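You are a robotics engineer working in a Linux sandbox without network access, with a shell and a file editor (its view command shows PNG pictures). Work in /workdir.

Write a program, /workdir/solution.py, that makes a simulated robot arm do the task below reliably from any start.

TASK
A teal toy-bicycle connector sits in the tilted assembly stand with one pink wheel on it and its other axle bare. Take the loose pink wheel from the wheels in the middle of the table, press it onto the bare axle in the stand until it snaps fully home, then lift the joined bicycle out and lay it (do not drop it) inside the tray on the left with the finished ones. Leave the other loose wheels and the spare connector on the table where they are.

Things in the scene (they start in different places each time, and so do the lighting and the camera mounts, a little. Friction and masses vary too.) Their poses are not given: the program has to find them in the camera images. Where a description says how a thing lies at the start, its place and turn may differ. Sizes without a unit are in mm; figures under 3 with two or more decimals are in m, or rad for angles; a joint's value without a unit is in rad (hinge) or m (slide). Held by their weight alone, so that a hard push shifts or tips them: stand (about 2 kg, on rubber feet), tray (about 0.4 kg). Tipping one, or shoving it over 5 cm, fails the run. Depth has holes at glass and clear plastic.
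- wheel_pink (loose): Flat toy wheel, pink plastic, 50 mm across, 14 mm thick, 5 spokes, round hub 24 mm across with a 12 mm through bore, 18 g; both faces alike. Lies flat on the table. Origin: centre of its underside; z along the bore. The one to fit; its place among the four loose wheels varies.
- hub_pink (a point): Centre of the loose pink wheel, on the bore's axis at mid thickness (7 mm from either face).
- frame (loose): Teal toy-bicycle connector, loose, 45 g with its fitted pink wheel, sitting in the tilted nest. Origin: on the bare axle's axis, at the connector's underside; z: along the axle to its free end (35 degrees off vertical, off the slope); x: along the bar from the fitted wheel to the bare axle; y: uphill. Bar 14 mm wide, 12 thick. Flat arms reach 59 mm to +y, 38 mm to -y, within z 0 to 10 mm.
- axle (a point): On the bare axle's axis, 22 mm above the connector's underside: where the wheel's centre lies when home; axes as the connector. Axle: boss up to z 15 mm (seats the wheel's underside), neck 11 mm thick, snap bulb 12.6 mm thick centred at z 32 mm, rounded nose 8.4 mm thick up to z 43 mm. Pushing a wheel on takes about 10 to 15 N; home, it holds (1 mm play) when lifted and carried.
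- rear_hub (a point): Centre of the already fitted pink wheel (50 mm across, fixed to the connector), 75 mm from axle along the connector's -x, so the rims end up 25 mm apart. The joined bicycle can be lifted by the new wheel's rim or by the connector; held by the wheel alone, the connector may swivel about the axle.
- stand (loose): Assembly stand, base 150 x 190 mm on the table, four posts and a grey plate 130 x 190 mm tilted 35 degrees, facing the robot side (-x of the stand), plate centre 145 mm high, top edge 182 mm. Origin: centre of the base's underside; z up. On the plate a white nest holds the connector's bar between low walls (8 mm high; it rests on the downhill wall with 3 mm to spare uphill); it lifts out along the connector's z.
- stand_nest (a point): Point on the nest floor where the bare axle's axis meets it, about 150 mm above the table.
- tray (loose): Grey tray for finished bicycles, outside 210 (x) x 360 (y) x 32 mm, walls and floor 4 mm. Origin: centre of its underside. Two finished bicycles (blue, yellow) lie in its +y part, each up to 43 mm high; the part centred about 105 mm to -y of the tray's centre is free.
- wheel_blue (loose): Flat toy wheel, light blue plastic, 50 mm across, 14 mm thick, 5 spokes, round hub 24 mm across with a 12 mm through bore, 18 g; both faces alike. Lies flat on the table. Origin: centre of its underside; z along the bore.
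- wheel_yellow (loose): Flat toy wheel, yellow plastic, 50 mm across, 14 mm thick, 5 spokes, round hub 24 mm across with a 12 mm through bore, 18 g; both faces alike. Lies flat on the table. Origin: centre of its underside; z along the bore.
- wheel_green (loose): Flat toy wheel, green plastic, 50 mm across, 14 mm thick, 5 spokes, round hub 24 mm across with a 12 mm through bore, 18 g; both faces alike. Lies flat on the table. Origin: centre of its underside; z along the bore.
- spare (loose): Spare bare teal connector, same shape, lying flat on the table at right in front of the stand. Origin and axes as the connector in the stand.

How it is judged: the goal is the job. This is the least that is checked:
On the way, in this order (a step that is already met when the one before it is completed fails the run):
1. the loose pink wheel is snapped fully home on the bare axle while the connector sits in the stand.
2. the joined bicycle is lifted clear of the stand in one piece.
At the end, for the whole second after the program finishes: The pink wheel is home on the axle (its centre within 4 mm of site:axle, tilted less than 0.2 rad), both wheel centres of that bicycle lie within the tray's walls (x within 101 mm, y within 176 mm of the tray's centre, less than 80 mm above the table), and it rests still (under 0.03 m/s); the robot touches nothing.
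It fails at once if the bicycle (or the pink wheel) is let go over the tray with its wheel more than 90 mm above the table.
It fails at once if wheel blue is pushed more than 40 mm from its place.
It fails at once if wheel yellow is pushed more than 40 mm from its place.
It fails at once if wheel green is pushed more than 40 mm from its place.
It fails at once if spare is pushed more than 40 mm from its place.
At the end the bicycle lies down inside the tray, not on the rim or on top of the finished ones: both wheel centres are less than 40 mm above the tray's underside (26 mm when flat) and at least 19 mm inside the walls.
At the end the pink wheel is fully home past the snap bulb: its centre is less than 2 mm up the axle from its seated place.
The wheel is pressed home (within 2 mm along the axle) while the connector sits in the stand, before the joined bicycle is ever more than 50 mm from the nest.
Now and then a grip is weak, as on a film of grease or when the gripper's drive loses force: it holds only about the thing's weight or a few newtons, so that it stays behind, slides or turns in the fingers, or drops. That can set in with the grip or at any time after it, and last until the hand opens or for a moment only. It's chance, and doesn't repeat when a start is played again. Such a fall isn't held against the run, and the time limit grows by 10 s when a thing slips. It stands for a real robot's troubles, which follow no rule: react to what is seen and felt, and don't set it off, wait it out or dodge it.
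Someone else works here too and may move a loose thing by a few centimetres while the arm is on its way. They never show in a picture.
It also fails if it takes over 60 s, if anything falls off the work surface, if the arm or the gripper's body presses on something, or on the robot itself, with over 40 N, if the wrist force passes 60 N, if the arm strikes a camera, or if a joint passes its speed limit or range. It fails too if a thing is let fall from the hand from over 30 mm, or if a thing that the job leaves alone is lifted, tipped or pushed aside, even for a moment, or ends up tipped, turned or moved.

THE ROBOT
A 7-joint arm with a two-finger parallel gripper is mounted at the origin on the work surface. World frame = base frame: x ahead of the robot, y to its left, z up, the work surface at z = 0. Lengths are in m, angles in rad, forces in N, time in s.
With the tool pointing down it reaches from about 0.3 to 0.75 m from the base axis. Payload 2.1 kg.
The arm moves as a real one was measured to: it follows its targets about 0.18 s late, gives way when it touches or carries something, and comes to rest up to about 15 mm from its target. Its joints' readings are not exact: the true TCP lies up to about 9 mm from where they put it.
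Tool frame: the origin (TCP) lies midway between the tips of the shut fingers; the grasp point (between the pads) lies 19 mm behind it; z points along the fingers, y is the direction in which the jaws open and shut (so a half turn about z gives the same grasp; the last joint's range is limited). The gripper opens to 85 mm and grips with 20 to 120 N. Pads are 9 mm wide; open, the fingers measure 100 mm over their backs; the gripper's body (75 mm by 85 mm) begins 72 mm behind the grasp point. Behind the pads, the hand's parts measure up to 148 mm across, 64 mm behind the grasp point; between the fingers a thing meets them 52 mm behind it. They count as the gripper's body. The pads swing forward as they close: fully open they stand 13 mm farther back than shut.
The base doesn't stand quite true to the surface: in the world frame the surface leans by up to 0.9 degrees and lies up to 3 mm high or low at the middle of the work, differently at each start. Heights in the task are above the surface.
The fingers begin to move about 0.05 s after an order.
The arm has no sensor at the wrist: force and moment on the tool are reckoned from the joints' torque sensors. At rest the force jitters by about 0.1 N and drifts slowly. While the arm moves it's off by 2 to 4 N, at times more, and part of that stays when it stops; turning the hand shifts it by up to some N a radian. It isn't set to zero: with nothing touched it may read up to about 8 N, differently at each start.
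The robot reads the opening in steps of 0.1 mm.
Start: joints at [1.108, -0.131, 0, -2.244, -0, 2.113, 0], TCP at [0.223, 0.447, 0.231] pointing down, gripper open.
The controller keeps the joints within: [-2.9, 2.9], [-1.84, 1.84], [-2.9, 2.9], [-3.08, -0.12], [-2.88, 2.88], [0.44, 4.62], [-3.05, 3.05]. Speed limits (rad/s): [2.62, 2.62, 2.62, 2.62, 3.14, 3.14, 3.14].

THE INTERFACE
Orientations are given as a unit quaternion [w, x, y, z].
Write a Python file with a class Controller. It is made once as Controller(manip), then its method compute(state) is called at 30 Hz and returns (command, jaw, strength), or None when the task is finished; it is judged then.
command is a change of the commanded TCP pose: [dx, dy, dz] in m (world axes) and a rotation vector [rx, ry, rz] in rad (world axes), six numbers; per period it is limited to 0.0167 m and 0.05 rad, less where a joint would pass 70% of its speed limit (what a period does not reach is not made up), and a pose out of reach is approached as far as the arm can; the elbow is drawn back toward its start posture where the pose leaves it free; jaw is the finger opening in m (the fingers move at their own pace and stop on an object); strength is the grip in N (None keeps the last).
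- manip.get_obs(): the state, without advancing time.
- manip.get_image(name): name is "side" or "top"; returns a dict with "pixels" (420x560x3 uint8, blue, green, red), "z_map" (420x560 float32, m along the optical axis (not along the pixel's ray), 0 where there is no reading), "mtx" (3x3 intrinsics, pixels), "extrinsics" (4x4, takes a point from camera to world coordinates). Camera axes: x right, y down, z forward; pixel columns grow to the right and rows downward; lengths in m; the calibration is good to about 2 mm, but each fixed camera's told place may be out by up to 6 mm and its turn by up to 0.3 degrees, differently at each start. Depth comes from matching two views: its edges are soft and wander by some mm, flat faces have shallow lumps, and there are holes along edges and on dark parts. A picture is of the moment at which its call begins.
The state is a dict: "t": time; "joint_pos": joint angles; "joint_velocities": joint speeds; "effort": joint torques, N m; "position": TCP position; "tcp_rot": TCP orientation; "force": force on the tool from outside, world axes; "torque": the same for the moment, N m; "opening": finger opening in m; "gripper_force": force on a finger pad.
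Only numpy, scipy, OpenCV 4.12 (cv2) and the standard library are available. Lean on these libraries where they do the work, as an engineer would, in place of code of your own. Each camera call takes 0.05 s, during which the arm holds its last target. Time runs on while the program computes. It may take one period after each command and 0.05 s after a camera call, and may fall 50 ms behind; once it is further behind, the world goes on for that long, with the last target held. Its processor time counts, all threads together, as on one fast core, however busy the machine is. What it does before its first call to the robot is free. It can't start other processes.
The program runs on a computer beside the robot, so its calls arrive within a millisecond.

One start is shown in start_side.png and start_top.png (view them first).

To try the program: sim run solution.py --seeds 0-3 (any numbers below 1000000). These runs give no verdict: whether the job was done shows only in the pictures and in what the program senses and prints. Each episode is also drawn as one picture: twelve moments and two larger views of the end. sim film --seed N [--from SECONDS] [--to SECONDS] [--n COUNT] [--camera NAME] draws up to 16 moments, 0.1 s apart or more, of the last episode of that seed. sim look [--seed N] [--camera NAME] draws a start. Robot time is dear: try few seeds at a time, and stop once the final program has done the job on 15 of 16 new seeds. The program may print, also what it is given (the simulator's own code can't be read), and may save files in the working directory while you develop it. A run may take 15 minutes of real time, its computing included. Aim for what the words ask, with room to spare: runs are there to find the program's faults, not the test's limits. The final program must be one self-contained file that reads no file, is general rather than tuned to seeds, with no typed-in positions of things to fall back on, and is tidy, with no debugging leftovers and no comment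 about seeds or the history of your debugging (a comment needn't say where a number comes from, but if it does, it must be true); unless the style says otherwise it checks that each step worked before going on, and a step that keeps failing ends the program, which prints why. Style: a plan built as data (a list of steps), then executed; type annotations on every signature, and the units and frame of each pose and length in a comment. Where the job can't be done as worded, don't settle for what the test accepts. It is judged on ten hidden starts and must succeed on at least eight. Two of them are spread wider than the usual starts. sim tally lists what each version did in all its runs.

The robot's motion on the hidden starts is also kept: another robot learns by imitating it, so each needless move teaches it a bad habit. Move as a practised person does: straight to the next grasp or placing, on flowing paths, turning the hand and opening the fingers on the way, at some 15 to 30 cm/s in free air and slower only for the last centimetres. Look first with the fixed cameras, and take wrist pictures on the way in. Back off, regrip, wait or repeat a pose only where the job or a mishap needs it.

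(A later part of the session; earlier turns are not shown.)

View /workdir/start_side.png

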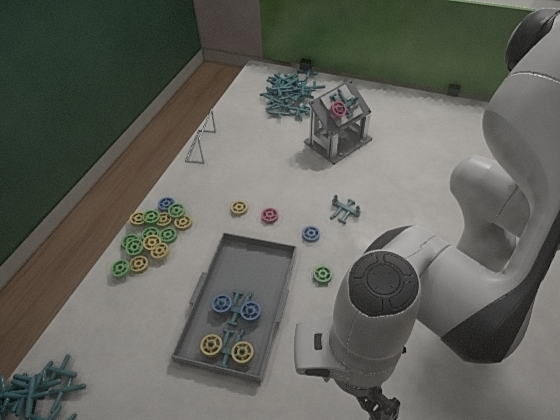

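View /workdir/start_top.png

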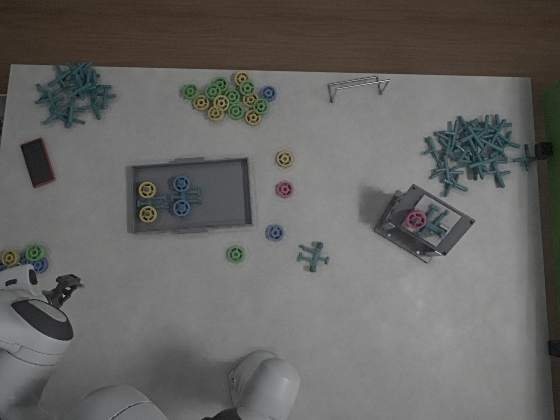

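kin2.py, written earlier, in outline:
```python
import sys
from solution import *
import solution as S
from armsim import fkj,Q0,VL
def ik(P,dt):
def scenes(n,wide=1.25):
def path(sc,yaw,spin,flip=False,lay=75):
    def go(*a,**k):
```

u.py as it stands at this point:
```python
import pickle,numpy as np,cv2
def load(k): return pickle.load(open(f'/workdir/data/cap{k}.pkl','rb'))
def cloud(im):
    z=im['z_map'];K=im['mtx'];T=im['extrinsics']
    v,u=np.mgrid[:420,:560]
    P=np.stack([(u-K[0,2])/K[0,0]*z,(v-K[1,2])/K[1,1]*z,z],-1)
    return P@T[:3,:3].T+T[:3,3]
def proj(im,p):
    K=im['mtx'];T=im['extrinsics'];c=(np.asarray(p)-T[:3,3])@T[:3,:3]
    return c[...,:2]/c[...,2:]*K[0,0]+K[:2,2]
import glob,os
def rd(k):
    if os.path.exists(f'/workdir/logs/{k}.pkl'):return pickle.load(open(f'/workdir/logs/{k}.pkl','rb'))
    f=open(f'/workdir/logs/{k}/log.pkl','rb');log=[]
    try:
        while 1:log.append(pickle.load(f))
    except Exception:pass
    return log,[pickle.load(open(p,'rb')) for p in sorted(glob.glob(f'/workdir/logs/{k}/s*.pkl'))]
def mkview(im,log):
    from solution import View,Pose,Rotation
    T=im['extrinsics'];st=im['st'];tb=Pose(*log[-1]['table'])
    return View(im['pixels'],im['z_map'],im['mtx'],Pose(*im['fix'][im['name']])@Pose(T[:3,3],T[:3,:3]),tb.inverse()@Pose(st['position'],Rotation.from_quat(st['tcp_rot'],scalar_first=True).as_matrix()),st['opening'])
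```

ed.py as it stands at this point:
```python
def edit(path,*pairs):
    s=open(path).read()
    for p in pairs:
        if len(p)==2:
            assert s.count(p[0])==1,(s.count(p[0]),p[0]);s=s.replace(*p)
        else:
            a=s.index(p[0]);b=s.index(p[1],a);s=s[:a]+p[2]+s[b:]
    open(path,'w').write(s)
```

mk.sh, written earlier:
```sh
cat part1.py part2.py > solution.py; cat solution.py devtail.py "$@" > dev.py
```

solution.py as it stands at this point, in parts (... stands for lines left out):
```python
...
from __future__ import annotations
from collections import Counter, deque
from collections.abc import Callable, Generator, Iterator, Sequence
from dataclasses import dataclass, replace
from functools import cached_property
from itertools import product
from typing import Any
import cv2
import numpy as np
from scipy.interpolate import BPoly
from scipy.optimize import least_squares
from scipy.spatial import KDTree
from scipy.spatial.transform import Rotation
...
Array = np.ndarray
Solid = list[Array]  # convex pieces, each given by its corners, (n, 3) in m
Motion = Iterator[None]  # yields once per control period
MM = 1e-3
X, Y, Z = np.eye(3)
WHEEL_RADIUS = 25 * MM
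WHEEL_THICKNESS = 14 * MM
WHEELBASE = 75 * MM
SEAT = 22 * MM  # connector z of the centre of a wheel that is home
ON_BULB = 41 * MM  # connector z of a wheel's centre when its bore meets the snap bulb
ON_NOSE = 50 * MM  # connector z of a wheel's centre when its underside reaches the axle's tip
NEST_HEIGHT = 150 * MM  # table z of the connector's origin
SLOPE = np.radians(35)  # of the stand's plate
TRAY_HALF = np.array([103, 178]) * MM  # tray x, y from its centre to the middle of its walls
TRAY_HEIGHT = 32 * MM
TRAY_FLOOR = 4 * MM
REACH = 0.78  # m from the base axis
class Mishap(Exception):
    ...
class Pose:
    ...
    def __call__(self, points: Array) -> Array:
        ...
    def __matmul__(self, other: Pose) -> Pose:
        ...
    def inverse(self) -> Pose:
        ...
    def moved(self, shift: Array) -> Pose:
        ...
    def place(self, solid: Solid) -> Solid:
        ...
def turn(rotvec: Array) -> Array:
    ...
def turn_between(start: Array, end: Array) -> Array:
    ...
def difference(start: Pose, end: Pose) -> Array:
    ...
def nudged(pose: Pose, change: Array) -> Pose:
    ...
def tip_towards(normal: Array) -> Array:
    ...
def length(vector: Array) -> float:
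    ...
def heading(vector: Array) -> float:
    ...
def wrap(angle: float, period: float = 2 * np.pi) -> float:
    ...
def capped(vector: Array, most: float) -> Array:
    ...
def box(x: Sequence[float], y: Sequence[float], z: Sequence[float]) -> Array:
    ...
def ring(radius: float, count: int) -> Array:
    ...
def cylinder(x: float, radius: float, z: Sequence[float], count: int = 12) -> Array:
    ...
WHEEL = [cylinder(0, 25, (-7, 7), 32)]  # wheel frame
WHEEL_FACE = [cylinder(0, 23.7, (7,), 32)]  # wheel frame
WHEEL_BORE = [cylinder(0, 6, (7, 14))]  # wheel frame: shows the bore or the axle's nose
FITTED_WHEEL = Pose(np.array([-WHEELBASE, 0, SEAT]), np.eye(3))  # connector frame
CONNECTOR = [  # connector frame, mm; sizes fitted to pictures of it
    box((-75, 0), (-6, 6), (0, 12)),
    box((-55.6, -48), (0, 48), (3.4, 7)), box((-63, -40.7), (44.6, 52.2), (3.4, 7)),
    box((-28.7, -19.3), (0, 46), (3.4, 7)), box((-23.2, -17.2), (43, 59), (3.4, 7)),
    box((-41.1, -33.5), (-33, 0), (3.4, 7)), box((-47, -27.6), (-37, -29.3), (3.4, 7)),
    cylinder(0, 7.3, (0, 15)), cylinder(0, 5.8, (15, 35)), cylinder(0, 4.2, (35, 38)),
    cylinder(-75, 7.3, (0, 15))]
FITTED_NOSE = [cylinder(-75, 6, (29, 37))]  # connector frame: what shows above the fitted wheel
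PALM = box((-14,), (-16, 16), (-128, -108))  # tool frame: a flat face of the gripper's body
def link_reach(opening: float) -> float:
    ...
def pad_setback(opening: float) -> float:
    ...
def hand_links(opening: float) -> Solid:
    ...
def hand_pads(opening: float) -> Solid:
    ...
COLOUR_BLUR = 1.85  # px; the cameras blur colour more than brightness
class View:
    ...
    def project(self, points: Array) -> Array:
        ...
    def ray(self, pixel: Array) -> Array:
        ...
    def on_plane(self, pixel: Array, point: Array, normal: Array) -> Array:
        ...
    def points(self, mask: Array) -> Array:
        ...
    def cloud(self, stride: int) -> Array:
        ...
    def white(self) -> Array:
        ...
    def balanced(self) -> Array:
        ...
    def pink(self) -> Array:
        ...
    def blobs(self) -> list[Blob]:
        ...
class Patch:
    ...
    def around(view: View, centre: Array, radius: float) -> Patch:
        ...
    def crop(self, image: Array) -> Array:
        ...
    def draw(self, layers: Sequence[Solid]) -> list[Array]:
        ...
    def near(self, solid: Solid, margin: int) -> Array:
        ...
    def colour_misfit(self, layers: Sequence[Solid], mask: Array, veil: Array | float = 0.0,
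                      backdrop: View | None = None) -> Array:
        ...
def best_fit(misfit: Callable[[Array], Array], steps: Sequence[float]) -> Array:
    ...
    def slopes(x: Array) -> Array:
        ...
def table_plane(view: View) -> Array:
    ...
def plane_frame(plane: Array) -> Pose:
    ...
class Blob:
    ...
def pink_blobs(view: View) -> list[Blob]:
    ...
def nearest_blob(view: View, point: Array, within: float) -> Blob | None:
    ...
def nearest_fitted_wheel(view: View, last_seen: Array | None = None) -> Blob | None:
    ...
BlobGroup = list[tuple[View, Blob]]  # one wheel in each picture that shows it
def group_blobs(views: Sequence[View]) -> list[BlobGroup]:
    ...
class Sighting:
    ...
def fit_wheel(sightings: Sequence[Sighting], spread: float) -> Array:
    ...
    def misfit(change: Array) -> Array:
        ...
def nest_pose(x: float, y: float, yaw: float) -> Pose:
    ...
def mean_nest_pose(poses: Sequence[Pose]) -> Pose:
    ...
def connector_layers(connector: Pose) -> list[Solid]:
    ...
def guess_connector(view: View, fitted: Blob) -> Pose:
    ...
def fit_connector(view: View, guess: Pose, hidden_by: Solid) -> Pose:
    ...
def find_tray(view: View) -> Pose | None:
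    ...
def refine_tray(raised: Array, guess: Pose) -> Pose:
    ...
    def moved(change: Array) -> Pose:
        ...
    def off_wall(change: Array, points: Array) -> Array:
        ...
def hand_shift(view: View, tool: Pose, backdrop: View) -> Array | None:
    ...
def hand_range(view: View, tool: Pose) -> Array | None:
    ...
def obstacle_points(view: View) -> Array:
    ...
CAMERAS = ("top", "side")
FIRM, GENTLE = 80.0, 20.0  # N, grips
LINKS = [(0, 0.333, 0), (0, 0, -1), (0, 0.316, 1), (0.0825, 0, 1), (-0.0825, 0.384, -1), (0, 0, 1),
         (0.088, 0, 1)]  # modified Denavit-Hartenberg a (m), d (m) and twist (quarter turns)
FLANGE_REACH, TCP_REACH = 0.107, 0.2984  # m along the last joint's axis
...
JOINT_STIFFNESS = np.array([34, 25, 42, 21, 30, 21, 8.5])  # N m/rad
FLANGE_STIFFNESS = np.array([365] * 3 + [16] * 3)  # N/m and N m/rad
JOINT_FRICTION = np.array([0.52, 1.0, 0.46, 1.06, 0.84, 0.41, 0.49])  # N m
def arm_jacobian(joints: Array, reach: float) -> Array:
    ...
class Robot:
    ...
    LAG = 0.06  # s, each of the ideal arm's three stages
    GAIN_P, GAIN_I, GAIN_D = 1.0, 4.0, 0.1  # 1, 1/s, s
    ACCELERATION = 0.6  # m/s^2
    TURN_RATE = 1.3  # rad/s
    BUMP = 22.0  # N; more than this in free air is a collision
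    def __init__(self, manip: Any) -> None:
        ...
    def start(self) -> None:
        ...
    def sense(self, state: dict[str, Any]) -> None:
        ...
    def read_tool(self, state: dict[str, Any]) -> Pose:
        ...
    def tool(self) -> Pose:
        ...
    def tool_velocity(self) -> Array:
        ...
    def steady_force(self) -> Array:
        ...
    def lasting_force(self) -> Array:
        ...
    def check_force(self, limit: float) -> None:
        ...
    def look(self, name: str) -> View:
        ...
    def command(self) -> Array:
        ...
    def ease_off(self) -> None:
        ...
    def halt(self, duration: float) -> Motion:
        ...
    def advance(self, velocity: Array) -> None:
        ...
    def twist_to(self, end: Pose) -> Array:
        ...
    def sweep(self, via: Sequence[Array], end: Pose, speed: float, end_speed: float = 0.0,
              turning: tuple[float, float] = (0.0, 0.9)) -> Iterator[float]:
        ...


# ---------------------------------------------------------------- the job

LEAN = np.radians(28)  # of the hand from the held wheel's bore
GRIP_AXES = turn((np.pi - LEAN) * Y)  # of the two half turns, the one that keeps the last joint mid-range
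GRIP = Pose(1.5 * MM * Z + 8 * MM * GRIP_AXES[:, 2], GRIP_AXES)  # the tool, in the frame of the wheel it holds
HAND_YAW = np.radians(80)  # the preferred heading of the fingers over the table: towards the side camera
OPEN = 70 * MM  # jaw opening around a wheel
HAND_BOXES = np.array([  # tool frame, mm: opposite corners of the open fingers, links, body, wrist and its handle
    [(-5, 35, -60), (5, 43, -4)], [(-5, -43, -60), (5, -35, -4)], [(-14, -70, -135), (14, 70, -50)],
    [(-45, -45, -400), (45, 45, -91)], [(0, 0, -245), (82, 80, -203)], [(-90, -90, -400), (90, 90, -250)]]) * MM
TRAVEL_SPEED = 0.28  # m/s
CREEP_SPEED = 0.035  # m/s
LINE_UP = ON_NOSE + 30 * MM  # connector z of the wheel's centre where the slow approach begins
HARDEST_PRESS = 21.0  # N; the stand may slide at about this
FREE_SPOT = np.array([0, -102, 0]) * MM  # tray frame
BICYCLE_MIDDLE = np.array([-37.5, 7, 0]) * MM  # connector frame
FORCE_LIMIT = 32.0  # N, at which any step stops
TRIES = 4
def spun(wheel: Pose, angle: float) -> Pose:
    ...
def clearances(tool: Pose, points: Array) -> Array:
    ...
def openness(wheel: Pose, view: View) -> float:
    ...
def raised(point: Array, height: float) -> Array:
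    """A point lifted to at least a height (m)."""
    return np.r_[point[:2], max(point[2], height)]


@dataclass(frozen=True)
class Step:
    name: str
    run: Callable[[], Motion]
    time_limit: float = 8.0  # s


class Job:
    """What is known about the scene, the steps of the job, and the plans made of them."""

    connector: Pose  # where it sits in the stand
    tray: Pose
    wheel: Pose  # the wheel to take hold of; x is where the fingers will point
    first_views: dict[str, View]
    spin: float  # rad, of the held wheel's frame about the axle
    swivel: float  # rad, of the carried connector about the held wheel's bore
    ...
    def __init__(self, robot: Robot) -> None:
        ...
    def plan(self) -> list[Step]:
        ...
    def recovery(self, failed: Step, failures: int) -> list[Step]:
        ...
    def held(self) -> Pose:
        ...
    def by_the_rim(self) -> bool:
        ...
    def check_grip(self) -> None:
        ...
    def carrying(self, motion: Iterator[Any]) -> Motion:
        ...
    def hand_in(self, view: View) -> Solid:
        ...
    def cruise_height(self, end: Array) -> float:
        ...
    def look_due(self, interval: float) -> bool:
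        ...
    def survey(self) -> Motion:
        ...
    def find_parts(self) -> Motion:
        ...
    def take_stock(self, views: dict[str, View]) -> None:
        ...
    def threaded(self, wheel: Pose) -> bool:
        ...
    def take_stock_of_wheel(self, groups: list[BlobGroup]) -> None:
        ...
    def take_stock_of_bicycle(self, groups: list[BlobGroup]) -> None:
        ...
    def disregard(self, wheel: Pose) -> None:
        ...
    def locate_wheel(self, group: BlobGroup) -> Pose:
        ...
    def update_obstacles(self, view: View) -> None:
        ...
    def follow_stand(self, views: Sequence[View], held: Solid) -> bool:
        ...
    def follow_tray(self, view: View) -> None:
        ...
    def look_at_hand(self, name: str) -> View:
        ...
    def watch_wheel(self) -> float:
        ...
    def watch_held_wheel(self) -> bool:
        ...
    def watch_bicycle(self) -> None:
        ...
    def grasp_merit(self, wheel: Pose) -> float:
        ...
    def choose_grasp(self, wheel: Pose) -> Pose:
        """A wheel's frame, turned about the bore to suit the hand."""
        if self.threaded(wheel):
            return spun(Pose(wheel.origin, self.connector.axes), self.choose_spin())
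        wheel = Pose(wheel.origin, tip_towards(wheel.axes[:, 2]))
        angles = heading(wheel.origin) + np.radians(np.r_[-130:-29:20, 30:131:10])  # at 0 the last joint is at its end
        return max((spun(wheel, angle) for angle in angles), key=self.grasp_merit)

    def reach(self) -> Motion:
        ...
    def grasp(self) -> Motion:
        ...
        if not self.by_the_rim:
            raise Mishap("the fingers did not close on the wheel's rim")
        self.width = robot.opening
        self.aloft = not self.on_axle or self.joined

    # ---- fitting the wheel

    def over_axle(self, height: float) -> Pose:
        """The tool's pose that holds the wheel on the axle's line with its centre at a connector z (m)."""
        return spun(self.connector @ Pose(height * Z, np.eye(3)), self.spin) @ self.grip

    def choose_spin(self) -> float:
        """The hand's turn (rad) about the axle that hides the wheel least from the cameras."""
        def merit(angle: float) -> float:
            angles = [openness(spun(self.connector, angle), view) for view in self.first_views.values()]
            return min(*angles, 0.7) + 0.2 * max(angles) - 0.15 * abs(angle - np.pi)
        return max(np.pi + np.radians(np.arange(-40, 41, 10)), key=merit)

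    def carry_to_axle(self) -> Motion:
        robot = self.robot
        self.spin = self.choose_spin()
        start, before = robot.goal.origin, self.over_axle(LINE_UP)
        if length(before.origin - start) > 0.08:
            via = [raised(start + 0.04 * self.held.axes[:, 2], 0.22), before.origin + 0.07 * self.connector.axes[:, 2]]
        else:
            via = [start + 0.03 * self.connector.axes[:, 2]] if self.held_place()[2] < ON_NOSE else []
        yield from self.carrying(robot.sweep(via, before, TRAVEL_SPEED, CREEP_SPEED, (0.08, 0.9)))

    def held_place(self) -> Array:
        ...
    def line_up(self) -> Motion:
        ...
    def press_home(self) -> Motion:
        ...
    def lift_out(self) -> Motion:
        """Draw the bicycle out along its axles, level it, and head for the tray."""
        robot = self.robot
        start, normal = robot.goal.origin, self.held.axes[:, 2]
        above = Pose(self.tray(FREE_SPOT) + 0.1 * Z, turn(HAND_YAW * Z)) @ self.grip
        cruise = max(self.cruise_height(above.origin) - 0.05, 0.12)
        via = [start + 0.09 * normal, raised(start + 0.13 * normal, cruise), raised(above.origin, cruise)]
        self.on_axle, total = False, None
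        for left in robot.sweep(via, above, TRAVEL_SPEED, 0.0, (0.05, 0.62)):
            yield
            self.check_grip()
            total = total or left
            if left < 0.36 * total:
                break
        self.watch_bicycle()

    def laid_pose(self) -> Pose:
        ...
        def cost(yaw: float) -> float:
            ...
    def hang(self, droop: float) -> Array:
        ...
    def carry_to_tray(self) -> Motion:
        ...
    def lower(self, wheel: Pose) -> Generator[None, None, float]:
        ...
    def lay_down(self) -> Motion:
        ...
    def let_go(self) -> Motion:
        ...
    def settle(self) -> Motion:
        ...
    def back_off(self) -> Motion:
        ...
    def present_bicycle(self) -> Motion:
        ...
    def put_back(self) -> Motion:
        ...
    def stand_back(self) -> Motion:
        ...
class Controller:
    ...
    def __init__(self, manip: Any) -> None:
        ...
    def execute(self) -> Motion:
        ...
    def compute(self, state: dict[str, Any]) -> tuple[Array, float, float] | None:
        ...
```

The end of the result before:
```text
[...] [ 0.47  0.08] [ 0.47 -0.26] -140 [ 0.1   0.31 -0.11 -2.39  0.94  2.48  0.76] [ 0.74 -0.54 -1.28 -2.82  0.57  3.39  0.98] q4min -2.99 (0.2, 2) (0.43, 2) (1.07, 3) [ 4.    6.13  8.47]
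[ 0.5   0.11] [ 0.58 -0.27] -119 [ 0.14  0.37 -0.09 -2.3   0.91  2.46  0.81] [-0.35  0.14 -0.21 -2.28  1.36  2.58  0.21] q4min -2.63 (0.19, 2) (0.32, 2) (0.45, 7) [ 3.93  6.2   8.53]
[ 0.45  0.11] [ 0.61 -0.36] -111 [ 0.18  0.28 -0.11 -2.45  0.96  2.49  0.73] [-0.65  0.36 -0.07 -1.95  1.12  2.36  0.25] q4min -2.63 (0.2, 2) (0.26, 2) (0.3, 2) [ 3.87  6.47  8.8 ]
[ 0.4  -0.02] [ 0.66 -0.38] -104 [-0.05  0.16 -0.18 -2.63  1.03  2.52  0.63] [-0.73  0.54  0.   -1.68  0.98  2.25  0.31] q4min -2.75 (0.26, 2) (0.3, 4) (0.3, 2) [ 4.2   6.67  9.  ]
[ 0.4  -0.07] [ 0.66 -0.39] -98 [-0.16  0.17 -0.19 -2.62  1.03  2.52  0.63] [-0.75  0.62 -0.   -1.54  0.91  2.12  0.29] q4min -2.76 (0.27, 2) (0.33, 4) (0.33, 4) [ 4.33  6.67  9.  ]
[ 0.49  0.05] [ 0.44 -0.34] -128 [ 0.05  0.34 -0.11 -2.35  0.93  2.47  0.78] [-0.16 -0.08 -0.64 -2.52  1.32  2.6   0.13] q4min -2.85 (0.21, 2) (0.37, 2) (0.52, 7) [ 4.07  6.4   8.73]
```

```bash
cd /workdir && export OPENBLAS_NUM_THREADS=1 && cat > k4.py <<'E'
from kin2 import *
from u import load
import types
cams=[types.SimpleNamespace(camera=Pose(load(0)['imgs'][0][n]['extrinsics'][:3,3],None)) for n in('top','side')];print([c.camera.origin for c in cams])
def out(C,a):
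    z=(spun(C,a)@GRIP).axes[:,2];return z[:2]@C.origin[:2]/length(C.origin[:2])
def mk(cap,k,lim,pref=180):
    def f(C):
        def merit(a):
            an=[openness(spun(C,a),v) for v in cams]
            return min(*an,cap)-k*max(out(C,a)-lim,0)-.05*abs(a-np.radians(pref))
        return max(np.radians(np.arange(140,231,5)),key=merit)
    return f
for args in [(.7,0,0),(.6,1,.6),(.6,1,.65),(.6,.5,.6),(.55,1,.6),(.6,2,.68)]:
    f=mk(*args);Q=report(args,80,f,n=40)
    print('   spin',np.percentile([np.degrees(f(s[1])) for s in scenes(40)],[0,20,50,80,100]),'top open',np.percentile([np.degrees(openness(spun(s[1],f(s[1])),cams[0])) for s in scenes(40)],[0,10,30,50]),'q6',np.percentile([q[m[2],5] for q,m in Q],[50,80,90,100]))
for sc,(q,m) in zip(scenes(40),Q):
    C=sc[1];s=abs(np.diff(q,axis=0))*15/VL
    if s.max()>.55:print(C.origin[:2],round(np.degrees(heading(C.axes[:,0]))),round(np.degrees(f(C))),round(out(C,f(C)),2),q[m[2]],s.max().round(2),[round(np.degrees(openness(spun(C,np.radians(a)),cams[0]))) for a in(160,180,200,220)])
E
python3 k4.py
```

```text
[array([ 0.31, -0.06,  1.25]), array([ 0.24,  0.65,  0.99])]
(0.7, 0, 0) bad [ 1  1  0  2  5  1  0] q7 margin [ 0.58  1.37  1.5 ] q4 -0.01 speed [ 0.52  1.53  3.37] travel 19.4 T 11.9
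   spin [ 140.  150.  170.  180.  180.] top open [ 33.66  37.45  40.    40.5 ] q6 [ 2.6   2.94  3.57  4.09]
(0.6, 1, 0.6) bad [ 0  0  0  0  0  0  0] q7 margin [ 0.58  1.37  1.5 ] q4 0.05 speed [ 0.4   0.57  1.46] travel 17.6 T 11.9
   spin [ 165.  180.  180.  180.  190.] top open [ 25.31  29.52  34.66  38.31] q6 [ 2.56  2.86  3.09  3.69]
(0.6, 1, 0.65) bad [ 0  0  0  0  0  0  0] q7 margin [ 0.58  1.37  1.5 ] q4 0.04 speed [ 0.4   0.82  1.46] travel 17.9 T 11.9
   spin [ 165.  180.  180.  180.  180.] top open [ 28.04  30.66  35.46  38.31] q6 [ 2.56  2.94  3.14  3.69]
(0.6, 0.5, 0.6) bad [ 0  1  0  0  2  1  0] q7 margin [ 0.58  1.37  1.5 ] q4 0.05 speed [ 0.4   0.71  3.17] travel 18.3 T 11.9
   spin [ 155.  180.  180.  180.  185.] top open [ 29.69  33.5   34.66  38.31] q6 [ 2.56  2.87  3.14  3.78]
(0.55, 1, 0.6) bad [ 0  0  0  0  0  0  0] q7 margin [ 0.44  1.37  1.5 ] q4 0.05 speed [ 0.4   0.57  1.91] travel 17.6 T 11.9
   spin [ 175.  180.  180.  180.  190.] top open [ 25.31  29.52  34.66  38.31] q6 [ 2.56  2.86  3.09  3.57]
(0.6, 2, 0.68) bad [ 0  0  0  0  0  0  0] q7 margin [ 0.5   1.37  1.5 ] q4 0.04 speed [ 0.4   0.86  1.37] travel 18.0 T 11.9
   spin [ 170.  180.  180.  180.  180.] top open [ 28.04  30.57  35.46  38.31] q6 [ 2.56  2.94  3.14  3.51]
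[ 0.47 -0.21] -132 180 0.63 [ 0.73 -0.58 -1.19 -2.86  0.64  3.36  0.88] 0.98 [42, 36, 29, 22]
[ 0.61 -0.31] -131 170 0.66 [-0.53  0.22  0.04 -2.19  1.68  2.81  0.25] 0.61 [36, 32, 27, 21]
[ 0.56 -0.38] -141 170 0.68 [-0.54  0.2  -0.05 -2.21  1.78  2.85  0.22] 0.65 [36, 32, 27, 22]
[ 0.58 -0.22] -149 180 0.69 [-0.09  0.12 -0.39 -2.61 -0.48  3.51  2.5 ] 1.09 [35, 29, 21, 14]
[ 0.59 -0.25] -139 180 0.66 [ 0.18  0.15 -0.51 -2.3   1.79  2.93  0.25] 1.24 [35, 29, 23, 17]
[ 0.63 -0.33] -134 170 0.68 [-0.53  0.3   0.06 -2.09  1.67  2.88  0.31] 0.58 [34, 30, 25, 20]
[ 0.59 -0.32] -146 180 0.67 [-0.28  0.21 -0.14 -2.2   1.72  2.99  0.33] 0.86 [33, 28, 22, 17]
[ 0.47 -0.26] -140 180 0.64 [ 0.74 -0.54 -1.28 -2.82  0.57  3.39  0.98] 1.07 [41, 36, 29, 22]
[ 0.45 -0.2 ] -117 180 0.53 [-0.13 -0.27 -0.44 -2.72  1.33  2.69  0.13] 0.57 [45, 39, 33, 25]
[ 0.59 -0.31] -141 175 0.68 [-0.3   0.18 -0.12 -2.23  1.84  2.95  0.21] 0.97 [34, 29, 24, 18]
[ 0.5  -0.42] -148 175 0.66 [ 1.16 -0.55 -1.77 -2.4   0.9   3.35  0.71] 1.37 [37, 33, 28, 23]
[ 0.46 -0.3 ] -135 180 0.59 [ 0.67 -0.44 -1.25 -2.64  1.22  3.12  0.3 ] 0.86 [42, 37, 31, 24]
[ 0.58 -0.29] -149 180 0.68 [-0.26  0.17 -0.09 -2.23  1.93  3.08  0.19] 1.15 [34, 28, 22, 16]
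[ 0.53 -0.21] -111 180 0.5 [-0.38 -0.03 -0.16 -2.49  1.32  2.54  0.12] 0.56 [43, 38, 31, 24]
```

```bash
cd /workdir && export OPENBLAS_NUM_THREADS=1 && python3 - <<'E'
from ed import edit
edit('part2.py',
("    spin: float  # rad, of the held wheel's frame about the axle\n",""),
("    def over_axle(","    def carry_to_axle",'''    def over_axle(self, height: float) -> Pose:
        """The tool's pose that holds the wheel on the axle's line with its centre at a connector z (m)."""
        return self.connector @ Pose(height * Z, ON_AXLE) @ self.grip

'''),
("        self.spin = self.choose_spin()\n",""),
("return spun(Pose(wheel.origin, self.connector.axes), self.choose_spin())","return Pose(wheel.origin, self.connector.axes @ ON_AXLE)"),
("HAND_YAW = ","ON_AXLE = turn(np.pi * Z)  # the held wheel's axes in the connector frame: the hand leans away from the fitted wheel\nHAND_YAW = "),
("(0.05, 0.62)","(0.05, 0.66)"))
E
sed -i "s/,'spin'.*for v in j.first_views.values()\]//" t8.py; sh mk.sh; sim run dev.py --seeds 4,9,10 || sim run dev.py --seeds 9-10
```

```text
seed 4: ran (18.52 s, 0.11 s of it while the program computed)
  peaks (forces smoothed over 0.04 s; joint_speed as a share of its limit): {'wrist_N': 14.1, 'joint_speed': 0.44}
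  printed:
    log 15
    8.6 s, could not press the wheel home: the wheel stopped short of home
    17.2 s, the bicycle lies in the tray.
seed 9: ran (14.87 s, 0.14 s of it while the program computed)
  peaks (forces smoothed over 0.04 s; joint_speed as a share of its limit): {'wrist_N': 10.66, 'joint_speed': 0.4}; upsets: ['wheel_pink was moved 22 mm at 3.0 s']
  printed:
    log 16
    13.6 s, the bicycle lies in the tray.
seed 10: ran (15.79 s, 0.09 s of it while the program computed)
  peaks (forces smoothed over 0.04 s; joint_speed as a share of its limit): {'wrist_N': 9.61, 'joint_speed': 0.3}
  printed:
    log 17
    14.5 s, the bicycle lies in the tray.
seed 4 drawn, picture: /workdir/pics/film_33_4.png
seed 9 drawn, picture: /workdir/pics/film_33_9.png
seed 10 drawn, picture: /workdir/pics/film_33_10.png
3 run
```

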